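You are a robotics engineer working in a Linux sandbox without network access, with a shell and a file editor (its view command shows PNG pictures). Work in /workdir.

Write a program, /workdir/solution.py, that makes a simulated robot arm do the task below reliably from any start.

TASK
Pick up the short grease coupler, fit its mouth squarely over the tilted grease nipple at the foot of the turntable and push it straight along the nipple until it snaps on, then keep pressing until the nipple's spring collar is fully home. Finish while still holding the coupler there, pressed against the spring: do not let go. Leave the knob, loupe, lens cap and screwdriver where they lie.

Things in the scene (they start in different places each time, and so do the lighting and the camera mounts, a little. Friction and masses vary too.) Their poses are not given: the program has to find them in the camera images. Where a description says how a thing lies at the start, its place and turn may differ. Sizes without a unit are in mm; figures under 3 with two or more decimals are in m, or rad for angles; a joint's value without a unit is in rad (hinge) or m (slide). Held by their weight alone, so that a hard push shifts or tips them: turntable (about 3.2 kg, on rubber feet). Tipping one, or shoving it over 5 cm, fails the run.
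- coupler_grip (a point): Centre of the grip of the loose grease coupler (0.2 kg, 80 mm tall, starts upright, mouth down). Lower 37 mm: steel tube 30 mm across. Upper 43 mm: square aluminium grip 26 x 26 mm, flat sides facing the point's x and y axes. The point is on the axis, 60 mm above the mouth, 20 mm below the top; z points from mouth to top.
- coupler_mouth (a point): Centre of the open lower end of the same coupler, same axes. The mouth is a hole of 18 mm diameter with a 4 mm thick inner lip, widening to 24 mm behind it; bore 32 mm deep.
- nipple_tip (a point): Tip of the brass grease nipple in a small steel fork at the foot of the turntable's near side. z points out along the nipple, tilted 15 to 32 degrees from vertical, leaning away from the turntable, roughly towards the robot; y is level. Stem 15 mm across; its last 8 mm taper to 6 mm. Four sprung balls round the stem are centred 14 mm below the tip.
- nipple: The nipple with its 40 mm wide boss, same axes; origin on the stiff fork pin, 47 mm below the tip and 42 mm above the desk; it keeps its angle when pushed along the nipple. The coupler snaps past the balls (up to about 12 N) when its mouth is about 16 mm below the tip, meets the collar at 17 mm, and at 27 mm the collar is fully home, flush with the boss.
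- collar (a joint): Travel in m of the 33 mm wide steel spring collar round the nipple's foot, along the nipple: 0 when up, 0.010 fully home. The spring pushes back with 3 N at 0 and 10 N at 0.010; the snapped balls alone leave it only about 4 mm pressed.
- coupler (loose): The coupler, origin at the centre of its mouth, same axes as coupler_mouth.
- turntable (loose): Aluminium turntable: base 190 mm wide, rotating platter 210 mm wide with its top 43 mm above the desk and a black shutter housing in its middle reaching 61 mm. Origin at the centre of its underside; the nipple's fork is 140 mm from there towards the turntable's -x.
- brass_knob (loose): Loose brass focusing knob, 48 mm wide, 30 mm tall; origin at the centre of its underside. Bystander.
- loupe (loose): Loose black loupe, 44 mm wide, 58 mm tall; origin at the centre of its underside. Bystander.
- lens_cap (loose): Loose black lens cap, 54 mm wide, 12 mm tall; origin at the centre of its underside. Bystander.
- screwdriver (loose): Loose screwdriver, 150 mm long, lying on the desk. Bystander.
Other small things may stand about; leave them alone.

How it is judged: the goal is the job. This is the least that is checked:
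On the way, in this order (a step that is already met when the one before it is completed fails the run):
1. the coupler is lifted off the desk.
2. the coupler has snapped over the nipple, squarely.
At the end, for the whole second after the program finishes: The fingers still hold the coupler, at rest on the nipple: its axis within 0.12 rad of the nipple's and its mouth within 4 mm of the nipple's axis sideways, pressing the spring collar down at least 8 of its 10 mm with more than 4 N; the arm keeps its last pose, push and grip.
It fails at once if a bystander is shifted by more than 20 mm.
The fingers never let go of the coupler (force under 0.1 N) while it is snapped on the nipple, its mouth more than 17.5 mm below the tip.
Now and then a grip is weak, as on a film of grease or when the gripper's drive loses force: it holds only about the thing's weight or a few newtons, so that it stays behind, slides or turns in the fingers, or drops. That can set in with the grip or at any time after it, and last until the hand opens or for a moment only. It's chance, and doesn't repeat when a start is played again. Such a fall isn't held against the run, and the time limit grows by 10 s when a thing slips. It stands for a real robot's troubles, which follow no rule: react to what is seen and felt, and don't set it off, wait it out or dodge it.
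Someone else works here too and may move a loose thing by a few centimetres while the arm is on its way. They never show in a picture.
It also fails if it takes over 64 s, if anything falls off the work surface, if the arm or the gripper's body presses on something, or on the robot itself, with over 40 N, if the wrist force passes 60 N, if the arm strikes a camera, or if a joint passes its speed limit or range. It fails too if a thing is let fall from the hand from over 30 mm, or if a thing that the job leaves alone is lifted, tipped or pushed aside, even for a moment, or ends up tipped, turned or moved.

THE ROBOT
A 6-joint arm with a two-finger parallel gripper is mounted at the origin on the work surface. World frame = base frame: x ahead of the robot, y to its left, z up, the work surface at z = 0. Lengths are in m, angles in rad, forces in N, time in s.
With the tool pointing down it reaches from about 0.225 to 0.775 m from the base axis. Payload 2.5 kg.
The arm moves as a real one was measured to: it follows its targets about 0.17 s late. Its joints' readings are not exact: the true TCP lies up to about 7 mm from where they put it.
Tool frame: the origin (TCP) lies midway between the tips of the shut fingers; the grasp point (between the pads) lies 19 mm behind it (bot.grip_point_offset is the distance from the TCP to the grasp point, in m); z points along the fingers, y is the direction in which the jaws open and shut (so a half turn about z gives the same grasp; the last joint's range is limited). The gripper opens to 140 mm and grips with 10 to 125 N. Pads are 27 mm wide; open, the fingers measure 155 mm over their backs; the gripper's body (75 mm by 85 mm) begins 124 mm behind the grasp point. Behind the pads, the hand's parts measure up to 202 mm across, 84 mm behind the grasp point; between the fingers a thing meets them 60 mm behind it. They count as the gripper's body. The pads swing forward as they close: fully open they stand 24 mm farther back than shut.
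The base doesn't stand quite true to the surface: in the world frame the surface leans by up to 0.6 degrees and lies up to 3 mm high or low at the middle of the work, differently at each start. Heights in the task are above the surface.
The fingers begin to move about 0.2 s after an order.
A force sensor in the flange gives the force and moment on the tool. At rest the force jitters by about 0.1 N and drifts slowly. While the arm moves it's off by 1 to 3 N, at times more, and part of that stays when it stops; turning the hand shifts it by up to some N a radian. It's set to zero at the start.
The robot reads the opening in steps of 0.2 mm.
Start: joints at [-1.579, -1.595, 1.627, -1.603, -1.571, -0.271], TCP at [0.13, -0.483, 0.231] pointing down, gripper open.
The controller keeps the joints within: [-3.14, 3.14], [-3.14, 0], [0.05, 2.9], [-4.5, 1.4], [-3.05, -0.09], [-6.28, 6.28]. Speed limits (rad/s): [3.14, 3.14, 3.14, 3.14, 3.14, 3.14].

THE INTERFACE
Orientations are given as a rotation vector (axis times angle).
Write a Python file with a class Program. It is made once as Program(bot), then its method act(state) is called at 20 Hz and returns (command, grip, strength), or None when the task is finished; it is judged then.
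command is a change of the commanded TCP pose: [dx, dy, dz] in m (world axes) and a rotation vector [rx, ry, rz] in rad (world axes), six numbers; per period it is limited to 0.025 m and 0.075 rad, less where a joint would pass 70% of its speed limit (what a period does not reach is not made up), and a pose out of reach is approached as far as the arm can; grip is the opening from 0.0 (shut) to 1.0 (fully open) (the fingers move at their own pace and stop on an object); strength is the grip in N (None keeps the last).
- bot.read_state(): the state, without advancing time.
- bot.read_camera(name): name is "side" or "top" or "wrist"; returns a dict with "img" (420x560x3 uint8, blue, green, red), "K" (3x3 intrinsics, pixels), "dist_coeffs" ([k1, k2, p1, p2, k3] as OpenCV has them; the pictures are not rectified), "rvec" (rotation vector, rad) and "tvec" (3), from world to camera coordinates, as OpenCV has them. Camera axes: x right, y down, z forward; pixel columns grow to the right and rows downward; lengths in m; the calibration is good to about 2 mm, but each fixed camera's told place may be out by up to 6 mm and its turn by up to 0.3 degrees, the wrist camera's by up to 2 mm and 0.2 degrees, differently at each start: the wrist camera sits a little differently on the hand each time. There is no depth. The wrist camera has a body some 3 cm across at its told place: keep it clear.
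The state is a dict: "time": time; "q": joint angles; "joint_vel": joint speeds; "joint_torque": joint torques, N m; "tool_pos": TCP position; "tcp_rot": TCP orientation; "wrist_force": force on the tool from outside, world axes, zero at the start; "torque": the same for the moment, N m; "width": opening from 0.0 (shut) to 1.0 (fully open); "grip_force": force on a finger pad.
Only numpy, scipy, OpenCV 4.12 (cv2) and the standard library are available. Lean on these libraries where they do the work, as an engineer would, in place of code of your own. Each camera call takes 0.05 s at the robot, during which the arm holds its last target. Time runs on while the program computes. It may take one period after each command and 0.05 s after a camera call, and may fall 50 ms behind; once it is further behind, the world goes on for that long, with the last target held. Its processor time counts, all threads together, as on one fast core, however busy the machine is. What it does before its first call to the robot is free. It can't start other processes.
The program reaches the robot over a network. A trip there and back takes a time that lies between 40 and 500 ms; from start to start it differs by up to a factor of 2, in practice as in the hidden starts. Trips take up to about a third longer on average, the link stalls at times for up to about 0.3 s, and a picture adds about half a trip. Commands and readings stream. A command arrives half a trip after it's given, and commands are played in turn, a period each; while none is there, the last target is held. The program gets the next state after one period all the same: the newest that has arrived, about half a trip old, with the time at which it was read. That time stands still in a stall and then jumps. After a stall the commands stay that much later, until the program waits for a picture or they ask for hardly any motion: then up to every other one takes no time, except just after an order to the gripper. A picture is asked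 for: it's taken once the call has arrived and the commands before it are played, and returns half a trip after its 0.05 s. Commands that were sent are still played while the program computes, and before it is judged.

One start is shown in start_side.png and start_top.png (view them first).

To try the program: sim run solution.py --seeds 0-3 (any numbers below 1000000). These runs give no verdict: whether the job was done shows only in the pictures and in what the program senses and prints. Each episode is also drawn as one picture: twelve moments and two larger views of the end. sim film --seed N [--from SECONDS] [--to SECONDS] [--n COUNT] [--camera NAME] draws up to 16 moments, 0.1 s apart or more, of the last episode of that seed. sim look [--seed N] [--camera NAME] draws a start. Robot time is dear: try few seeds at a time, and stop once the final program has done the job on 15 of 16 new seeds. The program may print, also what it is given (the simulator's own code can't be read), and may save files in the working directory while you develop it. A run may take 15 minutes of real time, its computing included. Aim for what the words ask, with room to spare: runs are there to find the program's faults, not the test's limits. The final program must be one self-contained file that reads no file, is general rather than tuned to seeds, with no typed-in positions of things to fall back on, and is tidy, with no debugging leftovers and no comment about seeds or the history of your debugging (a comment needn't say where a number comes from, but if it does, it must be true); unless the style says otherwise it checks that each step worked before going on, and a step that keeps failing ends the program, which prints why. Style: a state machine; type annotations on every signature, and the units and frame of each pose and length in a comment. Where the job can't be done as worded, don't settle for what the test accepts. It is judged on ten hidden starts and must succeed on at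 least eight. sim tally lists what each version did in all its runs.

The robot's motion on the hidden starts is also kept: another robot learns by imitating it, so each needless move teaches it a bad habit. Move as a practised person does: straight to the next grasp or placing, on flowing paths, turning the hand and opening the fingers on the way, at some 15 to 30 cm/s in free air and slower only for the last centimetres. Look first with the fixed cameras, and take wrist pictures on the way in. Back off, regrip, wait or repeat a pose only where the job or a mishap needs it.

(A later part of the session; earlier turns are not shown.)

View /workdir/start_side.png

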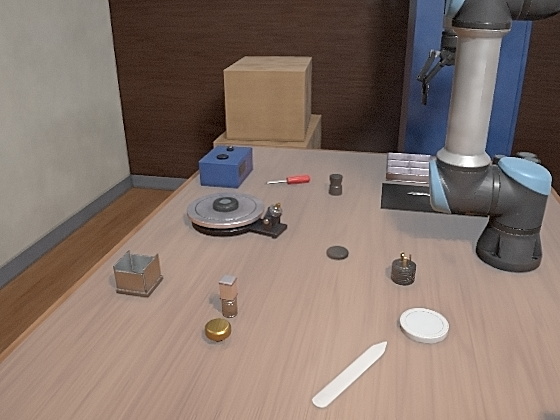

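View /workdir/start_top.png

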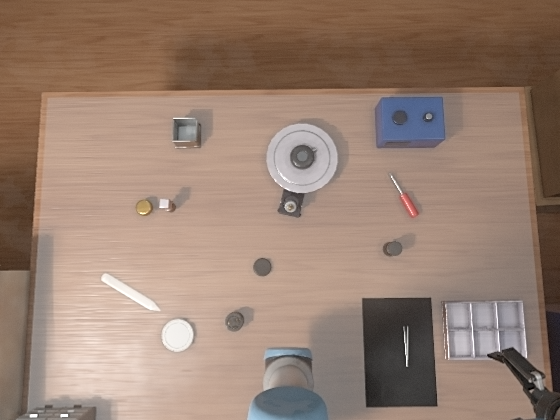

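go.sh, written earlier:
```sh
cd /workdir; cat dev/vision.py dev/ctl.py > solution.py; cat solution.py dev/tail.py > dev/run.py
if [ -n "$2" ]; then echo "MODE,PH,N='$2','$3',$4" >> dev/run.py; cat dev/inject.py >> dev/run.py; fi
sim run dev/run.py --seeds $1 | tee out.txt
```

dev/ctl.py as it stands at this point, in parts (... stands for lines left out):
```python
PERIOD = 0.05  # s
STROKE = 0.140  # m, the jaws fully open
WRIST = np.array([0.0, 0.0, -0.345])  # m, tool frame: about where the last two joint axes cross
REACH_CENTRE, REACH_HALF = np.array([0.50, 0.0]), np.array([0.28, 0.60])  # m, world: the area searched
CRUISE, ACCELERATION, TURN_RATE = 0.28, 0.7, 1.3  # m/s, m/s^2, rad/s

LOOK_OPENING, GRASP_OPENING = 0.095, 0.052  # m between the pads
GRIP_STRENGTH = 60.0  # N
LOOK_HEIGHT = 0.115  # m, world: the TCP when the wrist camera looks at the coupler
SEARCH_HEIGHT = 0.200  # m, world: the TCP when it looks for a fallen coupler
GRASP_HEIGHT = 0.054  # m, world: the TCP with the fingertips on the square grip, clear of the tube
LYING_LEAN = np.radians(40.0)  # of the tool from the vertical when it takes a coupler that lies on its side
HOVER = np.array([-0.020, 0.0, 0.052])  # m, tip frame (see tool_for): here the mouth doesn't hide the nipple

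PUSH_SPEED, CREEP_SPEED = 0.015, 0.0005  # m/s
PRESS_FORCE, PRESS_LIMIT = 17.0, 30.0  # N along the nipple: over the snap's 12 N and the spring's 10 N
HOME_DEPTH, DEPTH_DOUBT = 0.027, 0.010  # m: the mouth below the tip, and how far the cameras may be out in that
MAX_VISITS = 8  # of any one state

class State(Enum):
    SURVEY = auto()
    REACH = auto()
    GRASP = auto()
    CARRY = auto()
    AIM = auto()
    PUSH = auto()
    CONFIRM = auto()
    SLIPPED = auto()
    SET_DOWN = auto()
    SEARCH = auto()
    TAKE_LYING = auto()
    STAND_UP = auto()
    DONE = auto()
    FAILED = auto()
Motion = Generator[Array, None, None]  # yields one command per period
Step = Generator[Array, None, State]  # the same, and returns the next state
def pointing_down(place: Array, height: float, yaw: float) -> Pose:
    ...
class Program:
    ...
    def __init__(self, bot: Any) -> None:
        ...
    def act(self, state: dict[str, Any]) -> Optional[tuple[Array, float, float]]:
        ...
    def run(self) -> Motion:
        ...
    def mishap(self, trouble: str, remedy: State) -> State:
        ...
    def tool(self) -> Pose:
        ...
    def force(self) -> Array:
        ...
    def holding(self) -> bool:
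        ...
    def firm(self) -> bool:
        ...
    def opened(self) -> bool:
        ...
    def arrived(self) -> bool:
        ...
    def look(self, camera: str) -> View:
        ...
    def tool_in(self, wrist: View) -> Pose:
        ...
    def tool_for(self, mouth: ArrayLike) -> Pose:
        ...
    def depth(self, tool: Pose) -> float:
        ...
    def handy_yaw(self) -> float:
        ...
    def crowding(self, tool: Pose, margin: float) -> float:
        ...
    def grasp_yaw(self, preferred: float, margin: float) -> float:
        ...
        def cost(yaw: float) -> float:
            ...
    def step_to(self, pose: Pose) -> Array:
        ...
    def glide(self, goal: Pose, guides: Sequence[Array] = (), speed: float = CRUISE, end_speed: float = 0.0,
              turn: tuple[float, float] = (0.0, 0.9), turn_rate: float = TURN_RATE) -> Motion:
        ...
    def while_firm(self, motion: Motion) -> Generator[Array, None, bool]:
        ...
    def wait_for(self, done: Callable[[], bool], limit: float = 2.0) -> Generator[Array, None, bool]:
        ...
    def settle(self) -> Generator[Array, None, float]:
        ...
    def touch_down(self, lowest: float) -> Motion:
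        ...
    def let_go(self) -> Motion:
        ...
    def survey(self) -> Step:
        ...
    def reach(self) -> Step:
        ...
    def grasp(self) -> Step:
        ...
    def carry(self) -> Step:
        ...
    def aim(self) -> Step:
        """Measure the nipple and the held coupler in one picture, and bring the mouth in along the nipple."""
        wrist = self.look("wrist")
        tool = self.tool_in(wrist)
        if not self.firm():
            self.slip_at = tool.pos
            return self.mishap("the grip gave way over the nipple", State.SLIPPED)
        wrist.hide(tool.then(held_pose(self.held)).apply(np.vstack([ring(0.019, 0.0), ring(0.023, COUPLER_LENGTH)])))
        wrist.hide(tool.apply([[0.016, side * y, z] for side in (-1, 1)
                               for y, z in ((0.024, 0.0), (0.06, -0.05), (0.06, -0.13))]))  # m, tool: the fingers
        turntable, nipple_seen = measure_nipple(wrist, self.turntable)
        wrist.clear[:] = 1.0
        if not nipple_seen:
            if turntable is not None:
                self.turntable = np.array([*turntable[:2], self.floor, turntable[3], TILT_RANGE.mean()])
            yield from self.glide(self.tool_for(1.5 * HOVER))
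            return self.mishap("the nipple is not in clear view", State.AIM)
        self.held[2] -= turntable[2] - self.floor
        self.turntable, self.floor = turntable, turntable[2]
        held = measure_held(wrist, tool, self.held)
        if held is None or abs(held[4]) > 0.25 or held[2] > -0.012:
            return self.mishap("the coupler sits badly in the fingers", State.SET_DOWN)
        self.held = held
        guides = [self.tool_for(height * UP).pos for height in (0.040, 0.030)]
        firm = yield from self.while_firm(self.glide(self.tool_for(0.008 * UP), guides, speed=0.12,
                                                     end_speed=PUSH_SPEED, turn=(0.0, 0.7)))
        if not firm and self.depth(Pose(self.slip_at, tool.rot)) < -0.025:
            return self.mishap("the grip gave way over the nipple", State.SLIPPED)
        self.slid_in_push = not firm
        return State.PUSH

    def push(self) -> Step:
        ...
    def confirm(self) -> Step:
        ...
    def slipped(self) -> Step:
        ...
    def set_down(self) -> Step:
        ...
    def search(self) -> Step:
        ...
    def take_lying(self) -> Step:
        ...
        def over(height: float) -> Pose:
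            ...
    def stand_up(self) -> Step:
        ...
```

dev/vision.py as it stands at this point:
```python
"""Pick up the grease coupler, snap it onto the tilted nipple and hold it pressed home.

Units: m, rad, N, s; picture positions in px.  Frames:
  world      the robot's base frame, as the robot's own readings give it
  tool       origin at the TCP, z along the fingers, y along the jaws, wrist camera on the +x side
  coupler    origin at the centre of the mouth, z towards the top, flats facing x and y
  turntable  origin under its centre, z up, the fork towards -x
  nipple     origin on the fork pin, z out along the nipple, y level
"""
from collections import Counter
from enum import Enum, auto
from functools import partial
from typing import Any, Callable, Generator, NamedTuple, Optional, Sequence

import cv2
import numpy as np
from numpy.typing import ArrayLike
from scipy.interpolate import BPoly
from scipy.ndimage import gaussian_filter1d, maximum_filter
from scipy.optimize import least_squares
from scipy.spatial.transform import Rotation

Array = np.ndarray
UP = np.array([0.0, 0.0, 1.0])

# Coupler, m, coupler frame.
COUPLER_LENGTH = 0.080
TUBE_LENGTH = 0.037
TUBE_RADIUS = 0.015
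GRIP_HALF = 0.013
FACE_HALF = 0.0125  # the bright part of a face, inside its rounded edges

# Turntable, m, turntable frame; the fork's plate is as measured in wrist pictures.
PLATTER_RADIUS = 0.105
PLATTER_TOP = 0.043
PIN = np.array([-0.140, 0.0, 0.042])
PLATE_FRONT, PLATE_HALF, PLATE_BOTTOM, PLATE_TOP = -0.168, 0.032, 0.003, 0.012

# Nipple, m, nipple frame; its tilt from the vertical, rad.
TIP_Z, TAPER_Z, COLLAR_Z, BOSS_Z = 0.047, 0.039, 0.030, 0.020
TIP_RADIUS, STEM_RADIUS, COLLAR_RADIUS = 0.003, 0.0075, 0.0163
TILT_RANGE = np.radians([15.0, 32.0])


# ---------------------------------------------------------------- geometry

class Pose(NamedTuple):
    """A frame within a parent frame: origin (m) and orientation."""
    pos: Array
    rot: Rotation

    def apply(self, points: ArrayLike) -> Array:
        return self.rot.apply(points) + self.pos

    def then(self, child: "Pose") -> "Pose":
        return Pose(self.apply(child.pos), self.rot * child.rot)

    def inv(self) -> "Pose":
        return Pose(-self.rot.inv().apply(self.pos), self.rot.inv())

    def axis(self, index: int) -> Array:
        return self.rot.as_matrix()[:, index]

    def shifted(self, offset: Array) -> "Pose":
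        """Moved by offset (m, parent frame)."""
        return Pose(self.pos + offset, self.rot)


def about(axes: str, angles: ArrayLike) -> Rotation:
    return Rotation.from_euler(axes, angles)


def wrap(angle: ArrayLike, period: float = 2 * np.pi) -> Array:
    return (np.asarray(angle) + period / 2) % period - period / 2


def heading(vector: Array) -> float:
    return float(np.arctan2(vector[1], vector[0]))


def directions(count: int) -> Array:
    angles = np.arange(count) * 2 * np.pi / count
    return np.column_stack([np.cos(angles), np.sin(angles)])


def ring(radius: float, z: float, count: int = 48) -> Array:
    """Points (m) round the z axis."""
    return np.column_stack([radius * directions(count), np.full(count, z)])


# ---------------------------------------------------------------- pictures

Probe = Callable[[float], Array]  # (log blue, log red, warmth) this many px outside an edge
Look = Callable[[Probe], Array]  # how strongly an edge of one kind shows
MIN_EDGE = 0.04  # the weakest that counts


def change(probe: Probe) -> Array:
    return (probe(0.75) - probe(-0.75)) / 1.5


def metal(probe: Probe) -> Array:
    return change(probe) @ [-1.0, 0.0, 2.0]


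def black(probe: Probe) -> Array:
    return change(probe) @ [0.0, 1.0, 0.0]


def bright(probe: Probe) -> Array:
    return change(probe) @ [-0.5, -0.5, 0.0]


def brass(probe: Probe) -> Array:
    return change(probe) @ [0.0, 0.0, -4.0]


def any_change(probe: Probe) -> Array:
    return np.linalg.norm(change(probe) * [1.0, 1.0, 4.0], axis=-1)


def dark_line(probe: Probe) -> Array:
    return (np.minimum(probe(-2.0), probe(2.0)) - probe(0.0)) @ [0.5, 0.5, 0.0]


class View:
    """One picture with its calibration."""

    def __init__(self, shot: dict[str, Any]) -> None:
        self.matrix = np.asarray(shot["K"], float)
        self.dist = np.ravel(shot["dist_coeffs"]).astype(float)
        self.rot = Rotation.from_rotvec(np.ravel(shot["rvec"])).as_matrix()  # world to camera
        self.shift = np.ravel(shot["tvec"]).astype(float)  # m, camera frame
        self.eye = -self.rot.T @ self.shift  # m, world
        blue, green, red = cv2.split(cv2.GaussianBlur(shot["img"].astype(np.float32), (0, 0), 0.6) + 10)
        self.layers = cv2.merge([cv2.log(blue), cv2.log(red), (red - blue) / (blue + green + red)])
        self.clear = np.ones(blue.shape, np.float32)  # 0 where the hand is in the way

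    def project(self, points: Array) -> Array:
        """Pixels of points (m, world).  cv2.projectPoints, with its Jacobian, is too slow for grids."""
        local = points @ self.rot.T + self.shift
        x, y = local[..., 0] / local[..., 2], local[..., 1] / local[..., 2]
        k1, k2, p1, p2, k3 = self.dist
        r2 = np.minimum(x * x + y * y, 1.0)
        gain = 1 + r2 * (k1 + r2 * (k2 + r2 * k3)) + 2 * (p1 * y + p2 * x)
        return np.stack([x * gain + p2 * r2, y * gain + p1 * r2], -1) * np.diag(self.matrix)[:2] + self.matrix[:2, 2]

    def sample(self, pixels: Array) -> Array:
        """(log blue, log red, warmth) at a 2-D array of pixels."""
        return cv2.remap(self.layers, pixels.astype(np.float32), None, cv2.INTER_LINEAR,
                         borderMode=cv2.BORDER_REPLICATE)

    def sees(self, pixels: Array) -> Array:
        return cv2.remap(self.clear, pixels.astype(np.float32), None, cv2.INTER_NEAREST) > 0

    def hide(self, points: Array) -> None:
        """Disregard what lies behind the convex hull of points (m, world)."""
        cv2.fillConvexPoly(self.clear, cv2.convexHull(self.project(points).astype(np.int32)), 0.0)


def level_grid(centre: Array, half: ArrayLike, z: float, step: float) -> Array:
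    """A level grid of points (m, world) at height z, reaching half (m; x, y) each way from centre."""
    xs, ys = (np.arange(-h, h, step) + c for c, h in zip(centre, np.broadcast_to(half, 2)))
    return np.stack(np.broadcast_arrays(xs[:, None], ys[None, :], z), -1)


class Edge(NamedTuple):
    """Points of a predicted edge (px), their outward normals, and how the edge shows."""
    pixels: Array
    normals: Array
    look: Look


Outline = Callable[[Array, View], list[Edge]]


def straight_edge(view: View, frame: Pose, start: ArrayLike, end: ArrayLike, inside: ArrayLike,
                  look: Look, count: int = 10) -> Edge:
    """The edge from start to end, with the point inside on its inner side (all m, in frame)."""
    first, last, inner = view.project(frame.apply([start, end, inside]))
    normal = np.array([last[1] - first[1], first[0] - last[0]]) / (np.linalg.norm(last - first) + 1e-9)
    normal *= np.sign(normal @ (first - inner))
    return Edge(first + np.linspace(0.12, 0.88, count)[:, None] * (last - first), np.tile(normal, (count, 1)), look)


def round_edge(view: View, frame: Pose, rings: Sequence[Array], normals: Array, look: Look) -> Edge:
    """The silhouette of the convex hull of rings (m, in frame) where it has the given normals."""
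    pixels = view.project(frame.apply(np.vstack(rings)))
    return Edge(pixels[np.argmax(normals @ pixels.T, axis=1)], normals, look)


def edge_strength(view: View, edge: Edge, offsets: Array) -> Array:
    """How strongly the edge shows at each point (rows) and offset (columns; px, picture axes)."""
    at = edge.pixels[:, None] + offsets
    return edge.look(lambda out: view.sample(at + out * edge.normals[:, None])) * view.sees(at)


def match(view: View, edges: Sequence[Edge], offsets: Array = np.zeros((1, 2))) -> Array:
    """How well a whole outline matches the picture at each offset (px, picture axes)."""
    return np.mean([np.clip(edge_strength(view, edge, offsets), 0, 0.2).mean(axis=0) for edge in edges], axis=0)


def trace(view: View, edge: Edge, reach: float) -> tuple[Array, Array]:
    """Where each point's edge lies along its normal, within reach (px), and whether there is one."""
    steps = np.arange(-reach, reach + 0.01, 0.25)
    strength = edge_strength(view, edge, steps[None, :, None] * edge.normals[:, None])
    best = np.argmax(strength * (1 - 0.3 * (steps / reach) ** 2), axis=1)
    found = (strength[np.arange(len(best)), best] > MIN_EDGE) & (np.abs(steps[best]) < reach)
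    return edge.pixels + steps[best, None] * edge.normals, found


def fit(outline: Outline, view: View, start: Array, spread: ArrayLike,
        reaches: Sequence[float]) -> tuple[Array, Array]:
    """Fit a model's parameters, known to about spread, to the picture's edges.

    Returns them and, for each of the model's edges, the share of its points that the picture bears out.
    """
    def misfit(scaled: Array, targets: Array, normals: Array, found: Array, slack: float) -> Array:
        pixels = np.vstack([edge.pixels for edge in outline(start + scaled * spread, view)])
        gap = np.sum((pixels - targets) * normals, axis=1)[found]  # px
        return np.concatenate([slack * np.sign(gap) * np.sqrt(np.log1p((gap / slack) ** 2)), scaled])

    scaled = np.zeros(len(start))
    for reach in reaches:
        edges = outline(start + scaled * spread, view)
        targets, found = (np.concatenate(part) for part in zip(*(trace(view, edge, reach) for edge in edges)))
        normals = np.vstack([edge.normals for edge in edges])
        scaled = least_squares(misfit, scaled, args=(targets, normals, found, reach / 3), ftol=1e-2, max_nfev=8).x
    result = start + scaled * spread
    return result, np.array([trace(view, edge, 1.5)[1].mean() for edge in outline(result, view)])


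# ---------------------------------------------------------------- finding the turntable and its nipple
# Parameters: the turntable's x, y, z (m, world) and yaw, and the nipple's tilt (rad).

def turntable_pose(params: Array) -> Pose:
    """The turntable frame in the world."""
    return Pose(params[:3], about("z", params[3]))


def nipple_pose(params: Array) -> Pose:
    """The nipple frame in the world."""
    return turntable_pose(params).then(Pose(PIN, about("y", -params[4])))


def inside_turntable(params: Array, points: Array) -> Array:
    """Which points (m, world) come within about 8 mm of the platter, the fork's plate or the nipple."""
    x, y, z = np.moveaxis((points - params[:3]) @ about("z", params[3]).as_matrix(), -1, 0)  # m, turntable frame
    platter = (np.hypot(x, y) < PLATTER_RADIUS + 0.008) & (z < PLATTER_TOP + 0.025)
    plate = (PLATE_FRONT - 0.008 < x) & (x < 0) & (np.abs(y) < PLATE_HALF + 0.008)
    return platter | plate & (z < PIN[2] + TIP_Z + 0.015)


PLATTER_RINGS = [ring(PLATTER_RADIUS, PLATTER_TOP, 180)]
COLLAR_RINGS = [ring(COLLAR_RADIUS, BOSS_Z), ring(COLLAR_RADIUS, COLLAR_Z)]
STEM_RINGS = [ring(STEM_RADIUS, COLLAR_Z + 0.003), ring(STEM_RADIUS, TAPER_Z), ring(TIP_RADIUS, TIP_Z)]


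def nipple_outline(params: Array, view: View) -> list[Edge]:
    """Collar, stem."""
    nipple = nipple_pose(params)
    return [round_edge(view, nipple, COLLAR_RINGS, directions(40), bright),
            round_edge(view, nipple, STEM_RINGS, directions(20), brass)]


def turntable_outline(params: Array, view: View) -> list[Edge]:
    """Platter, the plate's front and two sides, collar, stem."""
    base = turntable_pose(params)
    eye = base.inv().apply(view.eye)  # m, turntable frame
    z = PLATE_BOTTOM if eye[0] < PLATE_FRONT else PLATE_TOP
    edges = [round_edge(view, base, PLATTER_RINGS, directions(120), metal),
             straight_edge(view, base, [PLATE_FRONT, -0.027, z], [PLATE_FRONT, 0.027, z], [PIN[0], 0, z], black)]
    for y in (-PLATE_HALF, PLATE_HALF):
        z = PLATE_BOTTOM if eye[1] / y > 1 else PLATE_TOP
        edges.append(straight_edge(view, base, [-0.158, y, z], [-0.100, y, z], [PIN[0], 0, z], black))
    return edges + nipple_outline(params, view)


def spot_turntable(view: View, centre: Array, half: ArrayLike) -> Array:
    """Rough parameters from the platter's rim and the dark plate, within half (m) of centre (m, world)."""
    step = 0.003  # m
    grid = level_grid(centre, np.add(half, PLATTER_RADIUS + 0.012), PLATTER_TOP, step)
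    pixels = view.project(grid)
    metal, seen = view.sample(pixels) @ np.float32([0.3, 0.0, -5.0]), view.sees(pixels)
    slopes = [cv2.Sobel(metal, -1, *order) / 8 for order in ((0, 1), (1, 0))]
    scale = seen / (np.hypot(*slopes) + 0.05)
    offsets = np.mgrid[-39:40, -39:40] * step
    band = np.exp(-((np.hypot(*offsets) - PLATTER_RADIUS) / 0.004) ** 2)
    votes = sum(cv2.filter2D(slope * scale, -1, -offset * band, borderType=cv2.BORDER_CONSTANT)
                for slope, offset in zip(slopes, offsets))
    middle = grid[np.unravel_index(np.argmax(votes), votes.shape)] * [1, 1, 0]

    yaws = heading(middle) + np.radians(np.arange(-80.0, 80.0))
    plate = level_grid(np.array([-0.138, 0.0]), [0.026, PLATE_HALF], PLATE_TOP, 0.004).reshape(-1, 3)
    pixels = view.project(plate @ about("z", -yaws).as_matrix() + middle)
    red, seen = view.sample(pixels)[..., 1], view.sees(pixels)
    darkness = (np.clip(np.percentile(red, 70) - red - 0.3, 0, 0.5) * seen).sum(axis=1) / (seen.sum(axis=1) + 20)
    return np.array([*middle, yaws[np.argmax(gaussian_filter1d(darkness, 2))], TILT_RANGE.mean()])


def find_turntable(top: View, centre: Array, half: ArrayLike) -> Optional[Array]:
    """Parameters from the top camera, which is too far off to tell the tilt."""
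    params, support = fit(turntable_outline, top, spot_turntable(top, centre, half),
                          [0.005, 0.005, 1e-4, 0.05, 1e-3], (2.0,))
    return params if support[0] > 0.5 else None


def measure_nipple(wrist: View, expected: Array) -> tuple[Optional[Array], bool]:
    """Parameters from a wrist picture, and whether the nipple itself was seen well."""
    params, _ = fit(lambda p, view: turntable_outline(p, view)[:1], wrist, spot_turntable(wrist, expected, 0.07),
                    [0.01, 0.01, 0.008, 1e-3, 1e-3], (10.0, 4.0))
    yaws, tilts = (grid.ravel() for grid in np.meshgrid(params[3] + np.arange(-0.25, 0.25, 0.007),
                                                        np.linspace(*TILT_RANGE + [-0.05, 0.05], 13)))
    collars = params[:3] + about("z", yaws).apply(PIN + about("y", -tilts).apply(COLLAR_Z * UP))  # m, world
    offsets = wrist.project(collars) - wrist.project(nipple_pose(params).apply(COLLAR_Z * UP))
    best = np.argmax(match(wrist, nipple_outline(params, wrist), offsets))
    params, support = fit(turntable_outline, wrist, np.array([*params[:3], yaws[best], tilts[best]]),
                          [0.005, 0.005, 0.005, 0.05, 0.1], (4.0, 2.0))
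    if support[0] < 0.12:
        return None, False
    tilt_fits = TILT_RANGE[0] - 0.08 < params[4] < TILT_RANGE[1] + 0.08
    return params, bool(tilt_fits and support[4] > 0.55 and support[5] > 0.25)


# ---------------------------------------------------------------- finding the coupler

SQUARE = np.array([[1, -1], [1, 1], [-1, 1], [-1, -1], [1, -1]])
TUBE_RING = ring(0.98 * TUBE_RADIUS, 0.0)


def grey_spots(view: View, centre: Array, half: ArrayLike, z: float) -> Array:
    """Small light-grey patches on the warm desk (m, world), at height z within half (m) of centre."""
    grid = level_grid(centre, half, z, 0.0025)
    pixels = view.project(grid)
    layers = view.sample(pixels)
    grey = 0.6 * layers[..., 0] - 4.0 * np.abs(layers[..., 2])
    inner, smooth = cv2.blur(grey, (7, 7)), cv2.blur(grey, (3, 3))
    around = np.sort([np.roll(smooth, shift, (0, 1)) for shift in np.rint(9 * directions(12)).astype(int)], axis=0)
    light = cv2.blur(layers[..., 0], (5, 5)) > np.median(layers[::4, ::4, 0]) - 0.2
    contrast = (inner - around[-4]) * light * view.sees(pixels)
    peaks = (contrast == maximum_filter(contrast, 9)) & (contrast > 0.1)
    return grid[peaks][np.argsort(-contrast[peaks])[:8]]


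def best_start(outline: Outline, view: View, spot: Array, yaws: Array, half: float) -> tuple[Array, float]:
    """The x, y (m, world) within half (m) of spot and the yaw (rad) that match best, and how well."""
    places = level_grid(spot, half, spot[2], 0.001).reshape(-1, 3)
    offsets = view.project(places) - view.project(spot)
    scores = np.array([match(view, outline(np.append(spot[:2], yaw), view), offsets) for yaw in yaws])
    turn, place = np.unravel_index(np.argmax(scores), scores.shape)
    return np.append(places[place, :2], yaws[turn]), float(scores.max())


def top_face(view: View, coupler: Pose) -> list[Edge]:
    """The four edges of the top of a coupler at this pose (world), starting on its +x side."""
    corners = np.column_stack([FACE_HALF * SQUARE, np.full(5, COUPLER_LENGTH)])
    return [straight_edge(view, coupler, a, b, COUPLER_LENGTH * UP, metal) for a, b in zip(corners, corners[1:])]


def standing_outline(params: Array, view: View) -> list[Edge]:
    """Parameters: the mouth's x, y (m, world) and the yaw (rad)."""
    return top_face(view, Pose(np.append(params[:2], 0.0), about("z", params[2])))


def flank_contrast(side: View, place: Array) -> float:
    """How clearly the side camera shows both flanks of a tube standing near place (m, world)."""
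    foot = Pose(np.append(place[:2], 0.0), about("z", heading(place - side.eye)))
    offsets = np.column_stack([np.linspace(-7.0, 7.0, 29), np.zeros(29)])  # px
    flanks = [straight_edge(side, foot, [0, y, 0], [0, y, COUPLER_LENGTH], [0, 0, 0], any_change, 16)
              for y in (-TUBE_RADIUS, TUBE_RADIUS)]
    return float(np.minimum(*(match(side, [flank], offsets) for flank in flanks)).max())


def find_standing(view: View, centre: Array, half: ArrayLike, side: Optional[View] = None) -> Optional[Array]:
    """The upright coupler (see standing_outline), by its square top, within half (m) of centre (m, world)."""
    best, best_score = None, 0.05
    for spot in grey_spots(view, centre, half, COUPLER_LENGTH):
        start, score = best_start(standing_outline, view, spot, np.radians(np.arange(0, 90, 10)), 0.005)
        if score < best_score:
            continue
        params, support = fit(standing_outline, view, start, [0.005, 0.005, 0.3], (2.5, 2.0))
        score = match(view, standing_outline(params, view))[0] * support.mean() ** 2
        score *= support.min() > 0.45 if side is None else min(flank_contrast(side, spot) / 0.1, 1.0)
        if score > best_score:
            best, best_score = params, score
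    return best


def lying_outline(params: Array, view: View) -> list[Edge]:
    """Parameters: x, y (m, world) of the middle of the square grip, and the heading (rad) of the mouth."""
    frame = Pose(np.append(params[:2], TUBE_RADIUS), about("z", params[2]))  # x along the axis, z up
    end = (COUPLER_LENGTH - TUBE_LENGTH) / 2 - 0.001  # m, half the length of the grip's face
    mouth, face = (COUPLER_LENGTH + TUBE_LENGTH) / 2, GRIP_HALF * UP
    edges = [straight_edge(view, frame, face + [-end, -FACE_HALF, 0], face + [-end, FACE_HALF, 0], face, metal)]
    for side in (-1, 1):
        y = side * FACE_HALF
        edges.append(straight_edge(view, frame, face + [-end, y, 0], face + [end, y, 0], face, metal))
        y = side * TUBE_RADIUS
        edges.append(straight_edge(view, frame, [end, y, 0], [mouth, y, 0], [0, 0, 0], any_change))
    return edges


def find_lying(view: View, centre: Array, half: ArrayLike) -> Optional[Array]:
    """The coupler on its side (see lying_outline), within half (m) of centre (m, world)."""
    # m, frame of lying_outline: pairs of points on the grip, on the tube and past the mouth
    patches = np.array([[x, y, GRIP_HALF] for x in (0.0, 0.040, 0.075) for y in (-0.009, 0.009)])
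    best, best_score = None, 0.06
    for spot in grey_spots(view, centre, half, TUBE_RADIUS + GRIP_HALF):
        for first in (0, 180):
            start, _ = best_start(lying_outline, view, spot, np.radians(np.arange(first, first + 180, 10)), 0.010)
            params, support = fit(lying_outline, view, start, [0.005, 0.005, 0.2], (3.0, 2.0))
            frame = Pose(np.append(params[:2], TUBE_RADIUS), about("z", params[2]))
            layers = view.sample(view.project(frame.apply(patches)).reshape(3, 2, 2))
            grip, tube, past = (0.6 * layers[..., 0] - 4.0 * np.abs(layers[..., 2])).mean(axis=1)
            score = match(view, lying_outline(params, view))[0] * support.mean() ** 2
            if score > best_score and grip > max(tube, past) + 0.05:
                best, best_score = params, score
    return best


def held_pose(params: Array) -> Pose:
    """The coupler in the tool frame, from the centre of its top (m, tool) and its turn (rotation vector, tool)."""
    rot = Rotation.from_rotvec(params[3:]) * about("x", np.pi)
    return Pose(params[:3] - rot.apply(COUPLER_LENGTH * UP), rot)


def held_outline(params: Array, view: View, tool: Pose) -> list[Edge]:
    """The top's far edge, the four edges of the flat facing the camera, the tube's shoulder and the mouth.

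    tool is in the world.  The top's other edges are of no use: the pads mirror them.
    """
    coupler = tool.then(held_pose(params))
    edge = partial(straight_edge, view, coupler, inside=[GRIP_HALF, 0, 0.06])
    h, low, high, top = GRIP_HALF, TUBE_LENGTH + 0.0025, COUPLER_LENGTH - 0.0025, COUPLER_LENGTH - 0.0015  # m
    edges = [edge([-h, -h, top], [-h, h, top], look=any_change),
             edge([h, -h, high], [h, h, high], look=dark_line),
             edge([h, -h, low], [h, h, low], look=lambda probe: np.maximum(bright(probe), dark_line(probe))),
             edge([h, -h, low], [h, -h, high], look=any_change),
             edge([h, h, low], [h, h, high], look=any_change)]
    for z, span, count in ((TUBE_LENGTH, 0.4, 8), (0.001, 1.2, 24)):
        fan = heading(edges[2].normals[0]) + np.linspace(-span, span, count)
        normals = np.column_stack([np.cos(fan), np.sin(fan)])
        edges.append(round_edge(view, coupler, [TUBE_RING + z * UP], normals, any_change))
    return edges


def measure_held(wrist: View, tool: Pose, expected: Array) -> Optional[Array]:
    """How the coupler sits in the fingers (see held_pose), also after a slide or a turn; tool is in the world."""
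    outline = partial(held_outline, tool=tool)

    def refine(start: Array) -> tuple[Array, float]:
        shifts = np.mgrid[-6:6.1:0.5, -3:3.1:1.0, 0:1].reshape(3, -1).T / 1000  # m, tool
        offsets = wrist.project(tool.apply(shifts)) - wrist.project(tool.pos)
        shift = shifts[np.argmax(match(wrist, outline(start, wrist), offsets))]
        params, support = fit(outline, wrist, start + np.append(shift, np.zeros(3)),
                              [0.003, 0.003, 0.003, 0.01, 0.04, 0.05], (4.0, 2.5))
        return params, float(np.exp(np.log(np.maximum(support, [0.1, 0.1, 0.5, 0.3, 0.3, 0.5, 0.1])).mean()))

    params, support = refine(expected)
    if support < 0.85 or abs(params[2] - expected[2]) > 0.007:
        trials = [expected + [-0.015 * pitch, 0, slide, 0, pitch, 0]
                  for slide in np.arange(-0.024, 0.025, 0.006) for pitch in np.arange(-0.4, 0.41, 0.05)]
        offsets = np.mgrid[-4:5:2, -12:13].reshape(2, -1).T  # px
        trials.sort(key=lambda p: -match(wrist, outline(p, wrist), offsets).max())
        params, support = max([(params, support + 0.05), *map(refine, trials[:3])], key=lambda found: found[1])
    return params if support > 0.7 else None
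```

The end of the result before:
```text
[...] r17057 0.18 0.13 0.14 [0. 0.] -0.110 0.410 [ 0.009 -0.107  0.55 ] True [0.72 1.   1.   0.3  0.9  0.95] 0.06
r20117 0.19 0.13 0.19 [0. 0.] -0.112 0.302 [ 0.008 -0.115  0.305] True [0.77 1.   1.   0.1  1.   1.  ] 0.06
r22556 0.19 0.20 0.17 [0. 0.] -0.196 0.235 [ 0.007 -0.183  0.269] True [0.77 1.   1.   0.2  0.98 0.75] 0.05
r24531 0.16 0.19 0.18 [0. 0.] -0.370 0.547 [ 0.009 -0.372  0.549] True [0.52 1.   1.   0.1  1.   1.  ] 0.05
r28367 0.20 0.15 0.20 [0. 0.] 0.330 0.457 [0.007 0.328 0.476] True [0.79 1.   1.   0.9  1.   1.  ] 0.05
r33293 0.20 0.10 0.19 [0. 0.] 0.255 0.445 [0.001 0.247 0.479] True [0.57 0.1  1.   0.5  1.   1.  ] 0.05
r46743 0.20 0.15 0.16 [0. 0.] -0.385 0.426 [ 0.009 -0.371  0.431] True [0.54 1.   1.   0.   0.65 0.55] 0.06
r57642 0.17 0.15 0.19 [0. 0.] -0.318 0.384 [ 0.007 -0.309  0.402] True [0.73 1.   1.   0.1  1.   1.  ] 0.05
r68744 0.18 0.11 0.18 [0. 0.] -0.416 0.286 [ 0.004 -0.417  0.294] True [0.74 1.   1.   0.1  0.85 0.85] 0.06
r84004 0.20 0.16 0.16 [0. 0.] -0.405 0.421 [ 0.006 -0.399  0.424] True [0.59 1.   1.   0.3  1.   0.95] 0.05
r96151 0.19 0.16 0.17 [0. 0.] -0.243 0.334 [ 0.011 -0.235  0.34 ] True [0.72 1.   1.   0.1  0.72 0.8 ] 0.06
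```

```bash
cd /workdir; python3 - <<'E'
def rep(a,b):
    global s
    assert a in s,a
    s=s.replace(a,b)
s=open('dev/ctl.py').read()
rep("self.turntable = np.array([*turntable[:2], self.floor, turntable[3], TILT_RANGE.mean()])","self.turntable[:2] = turntable[:2]")
rep("[-0.020, 0.0, 0.052]","[-0.023, 0.0, 0.052]")
open('dev/ctl.py','w').write(s)
s=open('dev/vision.py').read()
rep("support[4] > 0.55","support[4] > 0.5")
open('dev/vision.py','w').write(s)
E
bash dev/go.sh 19-20 drop CARRY 26
```

```text
seed 19: ran (61.73 s, 2.01 s of it while the program computed)
  peaks (forces smoothed over 0.04 s; joint_speed as a share of its limit): {'wrist_N': 22.06, 'joint_speed': 0.45}
  printed:
    8.3 s: the grip gave way while carrying.
    Pressed home with 24 N, the mouth about 29 mm below the tip.
    REACH 0.8 GRASP 5.2 CARRY 6.5 SLIPPED 8.3 SEARCH 8.6 TAKE_LYING 9.8 STAND_UP 24.1 SEARCH 30.8 TAKE_LYING 32.2 STAND_UP 39.2 REACH 48.0 GRASP 50.4 CARRY 51.6 AIM 54.2 PUSH 54.9 DONE 59.8
    tt [ 0.6403 -0.0345  0.0091 -0.3897  0.3672] held [ 0.0036  0.0007 -0.035   0.0099 -0.0224  0.0023]
    press 23.7 side 3.5 grip 63
    KEY 10041
seed 20: ran (38.78 s, 1.11 s of it while the program computed)
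  peaks (forces smoothed over 0.04 s; joint_speed as a share of its limit): {'wrist_N': 25.64, 'joint_speed': 0.42}; upsets: ['coupler was moved 26 mm at 2.4 s']
  printed:
    6.5 s: the grip gave way while carrying.
    Pressed home with 27 N, the mouth about 30 mm below the tip.
    REACH 0.9 GRASP 3.3 CARRY 4.7 SLIPPED 6.5 SEARCH 6.7 TAKE_LYING 7.9 STAND_UP 15.7 REACH 25.6 GRASP 27.9 CARRY 29.2 AIM 31.2 PUSH 32.0 DONE 36.9
    tt [0.6643 0.0049 0.0117 0.0301 0.3895] held [ 0.004   0.0014 -0.0366 -0.0009  0.0002  0.0037]
    press 26.6 side 5.1 grip 62
    KEY 03027
seed 19 drawn, picture: /workdir/pics/film_32_19.png
seed 20 drawn, picture: /workdir/pics/film_32_20.png
2 run
```

```bash
cd /workdir; wc -l solution.py; awk 'length>120{print FNR": "length}' solution.py; python3 - <<'E'
import ast,re
s=open('solution.py').read();t=ast.parse(s)
for n in ast.walk(t):
    if isinstance(n,ast.FunctionDef) and (n.returns is None or any(a.annotation is None and a.arg!='self' for a in n.args.args)): print('unannotated',n.name)
names=[n.name for n in ast.walk(t) if isinstance(n,(ast.FunctionDef,ast.alias))]+re.findall(r'\b[A-Z][A-Z_]{3,}\b',s)
print([n for n in set(names) if len(re.findall(r'\b'+n+r'\b',s))<2])
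E
sed -n '/--- the robot/,/states after a mishap/p' solution.py
```

```text
943 solution.py
615: 121
['INTER_LINEAR', 'set_down', 'BORDER_REPLICATE', 'BORDER_CONSTANT', 'aim', 'INTER_NEAREST', 'confirm', 'slipped', 'act', 'take_lying', 'grasp', 'carry', 'search', 'survey', 'stand_up']
# ---------------------------------------------------------------- the robot

PERIOD = 0.05  # s
STROKE = 0.140  # m, the jaws fully open
WRIST = np.array([0.0, 0.0, -0.345])  # m, tool frame: about where the last two joint axes cross
REACH_CENTRE, REACH_HALF = np.array([0.50, 0.0]), np.array([0.28, 0.60])  # m, world: the area searched
CRUISE, ACCELERATION, TURN_RATE = 0.28, 0.7, 1.3  # m/s, m/s^2, rad/s

LOOK_OPENING, GRASP_OPENING = 0.095, 0.052  # m between the pads
GRIP_STRENGTH = 60.0  # N
LOOK_HEIGHT = 0.115  # m, world: the TCP when the wrist camera looks at the coupler
SEARCH_HEIGHT = 0.200  # m, world: the TCP when it looks for a fallen coupler
GRASP_HEIGHT = 0.054  # m, world: the TCP with the fingertips on the square grip, clear of the tube
LYING_LEAN = np.radians(40.0)  # of the tool from the vertical when it takes a coupler that lies on its side
HOVER = np.array([-0.023, 0.0, 0.052])  # m, tip frame (see tool_for): here the mouth doesn't hide the nipple

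PUSH_SPEED, CREEP_SPEED = 0.015, 0.0005  # m/s
PRESS_FORCE, PRESS_LIMIT = 17.0, 30.0  # N along the nipple: over the snap's 12 N and the spring's 10 N
HOME_DEPTH, DEPTH_DOUBT = 0.027, 0.010  # m: the mouth below the tip, and how far the cameras may be out in that
MAX_VISITS = 8  # of any one state


class State(Enum):
    SURVEY = auto()
    REACH = auto()
    GRASP = auto()
    CARRY = auto()
    AIM = auto()
    PUSH = auto()
    CONFIRM = auto()
    SLIPPED = auto()
    SET_DOWN = auto()
    SEARCH = auto()
    TAKE_LYING = auto()
    STAND_UP = auto()
    DONE = auto()
    FAILED = auto()


Motion = Generator[Array, None, None]  # yields one command per period
Step = Generator[Array, None, State]  # the same, and returns the next state


def pointing_down(place: Array, height: float, yaw: float) -> Pose:
    """The tool (world) at height over place (m, world), its x axis at the heading yaw."""
    return Pose(np.append(place[:2], height), about("z", yaw) * about("x", np.pi))


class Program:
    """The state machine: each state is the method of its name."""

    def __init__(self, bot: Any) -> None:
        self.bot = bot
        self.now: dict[str, Any] = bot.read_state()
        self.start = self.target = self.tool()  # the first and the commanded TCP, world
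        self.opening = STROKE  # m, commanded
        self.state = State.SURVEY
        self.trouble = ""
        self.top: View  # the desk at the start
        self.mount: Pose  # the tool in the wrist camera's frame
        self.turntable: Array  # see nipple_pose
        self.standing: Array  # see standing_outline
        self.free_place: Array  # m, world: x, y where the coupler stood at the start
        self.lying: Array  # see lying_outline
        self.held: Array  # see held_pose
        self.floor = 0.0  # m, world: the desk's height as last measured
        self.slip_at = self.start.pos  # m, world: the TCP when the grip last gave way
        self.lean = 0.0  # rad: the tool from the vertical as it took the lying coupler
        self.slid_in_push = False
        self.press = 0.0  # N, along the nipple
        self.commands = self.run()

    def act(self, state: dict[str, Any]) -> Optional[tuple[Array, float, float]]:
        self.now = state
        command = next(self.commands, None)
        return None if command is None else (command, self.opening / STROKE, GRIP_STRENGTH)

    def run(self) -> Motion:
        visits: Counter[State] = Counter()
        while self.state not in (State.DONE, State.FAILED) and visits[self.state] < MAX_VISITS:
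            visits[self.state] += 1
            self.state = yield from getattr(self, self.state.name.lower())()
        if self.state is not State.DONE:
            print(f"Giving up: {self.trouble}.")

    def mishap(self, trouble: str, remedy: State) -> State:
        self.trouble = trouble
        print(f"{self.now['time']:.1f} s: {trouble}.")
        return remedy

    # ------------------------------------------------------------ senses

    def tool(self) -> Pose:
        """The TCP as last read, world."""
        return Pose(np.array(self.now["tool_pos"]), Rotation.from_rotvec(self.now["tcp_rot"]))

    def force(self) -> Array:
        """N, world axes."""
        return np.array(self.now["wrist_force"])

    def holding(self) -> bool:
        return 0.018 < self.now["width"] * STROKE < 0.033

    def firm(self) -> bool:
        return self.holding() and self.now["grip_force"] > 0.5 * GRIP_STRENGTH

    def opened(self) -> bool:
        return self.now["width"] * STROKE > 0.7 * self.opening

    def arrived(self) -> bool:
        gap = self.target.inv().then(self.tool())
        return bool(np.linalg.norm(gap.pos) < 0.002 and gap.rot.magnitude() < 0.01)

    def look(self, camera: str) -> View:
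        view = View(self.bot.read_camera(camera))
        self.now = self.bot.read_state()
        return view

    def tool_in(self, wrist: View) -> Pose:
        """The TCP (world) at the moment a wrist picture was taken."""
        return Pose(wrist.eye, Rotation.from_matrix(wrist.rot.T)).then(self.mount)

    # ------------------------------------------------------------ plans

    def tool_for(self, mouth: ArrayLike) -> Pose:
        """The TCP (world) that holds the coupler square to the nipple with its mouth here (m, tip frame).

        The tip frame has z out along the nipple and x level, so that the lower pad bears the leaning coupler.
        """
        tip = nipple_pose(self.turntable).then(Pose(TIP_Z * UP, about("z", -np.pi / 2)))
        return Pose(tip.apply(mouth), tip.rot).then(held_pose(self.held).inv())

    def depth(self, tool: Pose) -> float:
        """How far the mouth is below the tip (m, along the nipple) with the TCP here (world)."""
        return float((self.tool_for(0 * UP).pos - tool.pos) @ nipple_pose(self.turntable).axis(2))

    def handy_yaw(self) -> float:
        """The heading (rad, world) of the tool's x axis on the nipple."""
        return float(self.turntable[3] - np.pi / 2)

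    def crowding(self, tool: Pose, margin: float) -> float:
        """The share of the half-open fingers, the TCP here (world), within margin (m) of a dark or tall thing."""
        x, y, z = np.mgrid[-0.014:0.015:0.004, -margin:0.009 + margin:0.002, -0.12:0.001:0.01].reshape(3, -1)
        y += GRASP_OPENING / 2 + np.clip(-z - 0.05, 0, 0.035)  # m, tool: the hand widens behind the pads
        points = tool.apply(np.vstack([np.column_stack([x, side * y, z]) for side in (-1, 1)]))
        pixels = self.top.project(points[None, points[:, 2] < 0.06])
        dark = (self.top.sample(pixels)[..., 1] < np.median(self.top.layers[::8, ::8, 1]) - 0.55) & self.top.sees(pixels)
        return float(dark.mean() + inside_turntable(self.turntable, points).mean())

    def grasp_yaw(self, preferred: float, margin: float) -> float:
        """The yaw (rad, world) square to the flats, near preferred, that keeps the fingers margin (m) clear."""
        def cost(yaw: float) -> float:
            crowding = self.crowding(pointing_down(self.standing, GRASP_HEIGHT, yaw), margin)
            return abs(yaw - preferred) + 40 * max(crowding - 0.04, 0.0)

        return min(preferred + wrap(self.standing[2] - preferred + np.array([0, np.pi / 2]), np.pi), key=cost)

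    # ------------------------------------------------------------ motions

    def step_to(self, pose: Pose) -> Array:
        """The command that makes pose (world) the target."""
        command = np.concatenate([pose.pos - self.target.pos, (pose.rot * self.target.rot.inv()).as_rotvec()])
        self.target = pose
        return command

    def glide(self, goal: Pose, guides: Sequence[Array] = (), speed: float = CRUISE, end_speed: float = 0.0,
              turn: tuple[float, float] = (0.0, 0.9), turn_rate: float = TURN_RATE) -> Motion:
        """Move to goal (world) on the Bezier curve that guides (m, world) shape; turn in that share of the time."""
        start = self.target
        path = BPoly(np.array([start.pos, *guides, goal.pos])[:, None], [0, 1])(np.linspace(0, 1, 200))
        pieces = np.linalg.norm(np.diff(path, axis=0), axis=1) + 1e-9  # m
        gone = np.append(0.0, np.cumsum(pieces))  # m
        speeds = np.sqrt(np.minimum(2 * ACCELERATION * gone, end_speed ** 2 + ACCELERATION * (gone[-1] - gone)))
        speeds = np.minimum(speeds, speed)
        times = np.append(0.0, np.cumsum(2 * pieces / (speeds[1:] + speeds[:-1])))
        rotation = (goal.rot * start.rot.inv()).as_rotvec()
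        duration = max(times[-1], 1.5 * np.linalg.norm(rotation) / turn_rate / (turn[1] - turn[0]))
        for share in np.linspace(0, 1, int(duration / PERIOD) + 2)[1:]:
            pos = np.array([np.interp(share * times[-1], times, column) for column in path.T])
            turned = np.interp(share, turn, [0, 1])
            yield self.step_to(Pose(pos, Rotation.from_rotvec(turned ** 2 * (3 - 2 * turned) * rotation) * start.rot))

    def while_firm(self, motion: Motion) -> Generator[Array, None, bool]:
        """Follow motion; if the grip gives way, brake and return False."""
        for command in motion:
            yield command
            if not self.firm():
                self.slip_at = self.tool().pos
                for share in (0.8, 0.6, 0.4, 0.2):
                    yield self.step_to(self.target.shifted(share * command[:3]))
                return False
        return True

    def wait_for(self, done: Callable[[], bool], limit: float = 2.0) -> Generator[Array, None, bool]:
        """Hold still until done, for at most limit (s)."""
        for _ in range(round(limit / PERIOD)):
            if done():
                return True
            yield np.zeros(6)
        return done()

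    def settle(self) -> Generator[Array, None, float]:
        """Let the arm catch up.  Returns how far short (m) the controller's limits have left it."""
        if (yield from self.wait_for(self.arrived)):
            return 0.0
        wanted, self.target = self.target, self.tool()
        return float(np.linalg.norm(wanted.pos - self.target.pos))

    def touch_down(self, lowest: float) -> Motion:
        """Sink until the desk is felt, at most until the TCP is at lowest (m, world)."""
        yield from self.settle()
        free = self.force()[2]  # N
        for _ in range(round(12.0 / PERIOD)):
            if self.force()[2] - free > 5.0 or self.target.pos[2] <= lowest:
                break
            lead = self.tool().pos[2] - self.target.pos[2]  # m
            yield self.step_to(self.target.shifted(-np.clip(0.002 - lead, CREEP_SPEED * PERIOD, 0.0004) * UP))
        yield self.step_to(self.target.shifted((self.tool().pos[2] - self.target.pos[2]) * UP))

    def let_go(self) -> Motion:
        """Open on a coupler that rests on the desk, rise clear of it and point the tool down."""
        self.opening = GRASP_OPENING
        yield from self.wait_for(self.opened)
        above = pointing_down(self.target.pos, LOOK_HEIGHT, heading(self.target.axis(0)))
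        yield from self.glide(Pose(above.pos, self.target.rot))
        self.opening = LOOK_OPENING
        yield from self.glide(above, turn_rate=0.8)
        yield from self.settle()

    # ------------------------------------------------------------ the job's states

    def survey(self) -> Step:
        """Find the turntable and the coupler with the fixed cameras."""
        self.top, side = self.look("top"), self.look("side")
        turntable = find_turntable(self.top, REACH_CENTRE - PIN[:2], REACH_HALF)
        if turntable is None:
            yield np.zeros(6)
            return self.mishap("the turntable is not to be seen", State.SURVEY)
        self.top.hide(nipple_pose(turntable).apply(ring(0.025, COLLAR_Z)))
        standing = find_standing(self.top, REACH_CENTRE, REACH_HALF, side)
        if standing is None:
            yield np.zeros(6)
            return self.mishap("the coupler is not to be seen", State.SURVEY)
        self.top.hide(np.vstack([ring(0.024, 0.0), ring(0.024, COUPLER_LENGTH)]) + np.append(standing[:2], 0.0))
        wrist = self.look("wrist")
        self.mount = Pose(wrist.shift, Rotation.from_matrix(wrist.rot)).then(self.tool())
        self.turntable, self.standing, self.free_place = turntable, standing, standing[:2]
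        return State.REACH

    def reach(self) -> Step:
        """Swing in over the coupler."""
        here = self.target.pos
        above = pointing_down(self.standing, LOOK_HEIGHT, self.grasp_yaw(self.handy_yaw(), 0.012))
        self.opening = LOOK_OPENING
        arc = min(0.08, 0.3 * np.linalg.norm(above.pos - here))  # m
        yield from self.glide(above, [0.85 * above.pos + 0.15 * here + arc * UP], end_speed=0.08)
        yield from self.wait_for(self.opened)
        return State.GRASP

    def grasp(self) -> Step:
        """See where the coupler stands now, go down round its grip and close."""
        standing = find_standing(self.look("wrist"), self.standing, 0.09)
        if standing is None:
            self.slip_at = self.target.pos
            return self.mishap("the coupler no longer stands where it did", State.SEARCH)
        self.standing = standing
        goal = pointing_down(standing, GRASP_HEIGHT, self.grasp_yaw(heading(self.target.axis(0)), 0.002))
        over = Pose(np.append(standing[:2], LOOK_HEIGHT), goal.rot)
        self.opening = GRASP_OPENING
        if (goal.rot * self.target.rot.inv()).magnitude() > 0.6 or np.linalg.norm(over.pos - self.target.pos) > 0.05:
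            yield from self.glide(over)
        yield from self.glide(goal, [over.pos, over.pos], speed=0.15, turn=(0.0, 0.5))
        self.opening = 0.0
        if not (yield from self.wait_for(self.firm)):
            yield from self.let_go()
            return self.mishap("the fingers got no firm hold of the coupler", State.REACH)
        self.held = np.array([0.0, 0.0, GRASP_HEIGHT - self.floor - COUPLER_LENGTH, 0.0, 0.0, 0.0])
        return State.CARRY

    def carry(self) -> Step:
        """Lift, and arc over the bystanders to just off the nipple's tip, tilting on the way."""
        here, goal = self.target.pos, self.tool_for(HOVER)
        rise = max(goal.pos[2] - here[2], 0.0) * UP  # m
        guides = [here + 0.75 * rise, here + 1.1 * rise, 0.2 * here + 0.8 * goal.pos + 0.3 * rise]
        if not (yield from self.while_firm(self.glide(goal, guides, turn=(0.15, 0.9)))):
            return self.mishap("the grip gave way while carrying", State.SLIPPED)
        return State.AIM

    def aim(self) -> Step:
        """Measure the nipple and the held coupler in one picture, and bring the mouth in along the nipple."""
        wrist = self.look("wrist")
        tool = self.tool_in(wrist)
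        if not self.firm():
            self.slip_at = tool.pos
            return self.mishap("the grip gave way over the nipple", State.SLIPPED)
        wrist.hide(tool.then(held_pose(self.held)).apply(np.vstack([ring(0.019, 0.0), ring(0.023, COUPLER_LENGTH)])))
        wrist.hide(tool.apply([[0.016, side * y, z] for side in (-1, 1)
                               for y, z in ((0.024, 0.0), (0.06, -0.05), (0.06, -0.13))]))  # m, tool: the fingers
        turntable, nipple_seen = measure_nipple(wrist, self.turntable)
        wrist.clear[:] = 1.0
        if not nipple_seen:
            if turntable is not None:
                self.turntable[:2] = turntable[:2]
            yield from self.glide(self.tool_for(1.5 * HOVER))
            return self.mishap("the nipple is not in clear view", State.AIM)
        self.held[2] -= turntable[2] - self.floor
        self.turntable, self.floor = turntable, turntable[2]
        held = measure_held(wrist, tool, self.held)
        if held is None or abs(held[4]) > 0.25 or held[2] > -0.012:
            return self.mishap("the coupler sits badly in the fingers", State.SET_DOWN)
        self.held = held
        guides = [self.tool_for(height * UP).pos for height in (0.040, 0.030)]
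        firm = yield from self.while_firm(self.glide(self.tool_for(0.008 * UP), guides, speed=0.12,
                                                     end_speed=PUSH_SPEED, turn=(0.0, 0.7)))
        if not firm and self.depth(Pose(self.slip_at, tool.rot)) < -0.025:
            return self.mishap("the grip gave way over the nipple", State.SLIPPED)
        self.slid_in_push = not firm
        return State.PUSH

    def push(self) -> Step:
        """Push along the nipple, giving way sideways, until the coupler rests on a hard stop.

        Readings come late, so the target may lead the measured TCP only by what is sure to be left
        before the stop; the spring's growing force tells how little that is.
        """
        inward = -nipple_pose(self.turntable).axis(2)
        free = self.force()  # N, world: the reading without contact
        loose_at = self.now["time"]  # s: when the press was last out of its band
        deadline = self.now["time"] + 35.0  # s
        while self.now["time"] - loose_at < 0.6:
            if self.now["width"] * STROKE < 0.018:
                self.slip_at = self.tool().pos
                yield from self.glide(self.target.shifted(-0.06 * inward))
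                return self.mishap("the coupler left the fingers at the nipple", State.SEARCH)
            if self.now["time"] > deadline or self.depth(self.target) > HOME_DEPTH + 0.055:
                return self.mishap("the push met no stop", State.FAILED)
            self.slid_in_push |= not self.firm()
            contact = self.force() - free  # N, world
            self.press = press = -contact @ inward
            if self.depth(self.tool()) < -0.004 and np.linalg.norm(contact) < 3.0:
                free += 0.25 * contact
            room = np.interp(press, [4.0, 7.0], [0.0045, 0.0011]) - (self.target.pos - self.tool().pos) @ inward  # m
            if not self.slid_in_push:
                room = max(room, -0.003 - self.depth(self.target))  # free air up to the tip
            advance = 0.0  # m
            if not PRESS_FORCE < press < PRESS_LIMIT:
                loose_at = self.now["time"]
                advance = (np.clip(room, CREEP_SPEED * PERIOD, PUSH_SPEED * PERIOD) if press <= PRESS_FORCE
                           else -CREEP_SPEED * PERIOD)
            sideways = contact + press * inward  # N, world
            give = 1e-4 * PERIOD * sideways * (1 - 2.0 / max(np.linalg.norm(sideways), 2.0))  # m, world
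            yield self.step_to(self.target.shifted(advance * inward + give))
        return State.CONFIRM

    def confirm(self) -> Step:
        """Make sure that the stop is the boss and not the tip or the balls."""
        if self.slid_in_push or self.depth(self.tool()) > HOME_DEPTH + DEPTH_DOUBT / 2:
            wrist = self.look("wrist")
            held = measure_held(wrist, self.tool_in(wrist), self.held)
            if held is None:
                print("The coupler may have slid during the push; the picture doesn't show how far.")
            else:
                print(f"The coupler slid about {1000 * abs(held[2] - self.held[2]):.0f} mm during the push.")
                self.held = held
        depth = self.depth(self.tool())
        if depth > HOME_DEPTH - DEPTH_DOUBT:
            print(f"Pressed home with {self.press:.0f} N, the mouth about {1000 * depth:.0f} mm below the tip.")
            return State.DONE
        yield from self.glide(self.target.shifted(0.035 * nipple_pose(self.turntable).axis(2)), speed=0.05)
        return self.mishap(f"the coupler jammed {1000 * depth:.0f} mm below the tip", State.CARRY)

    # ------------------------------------------------------------ states after a mishap
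```

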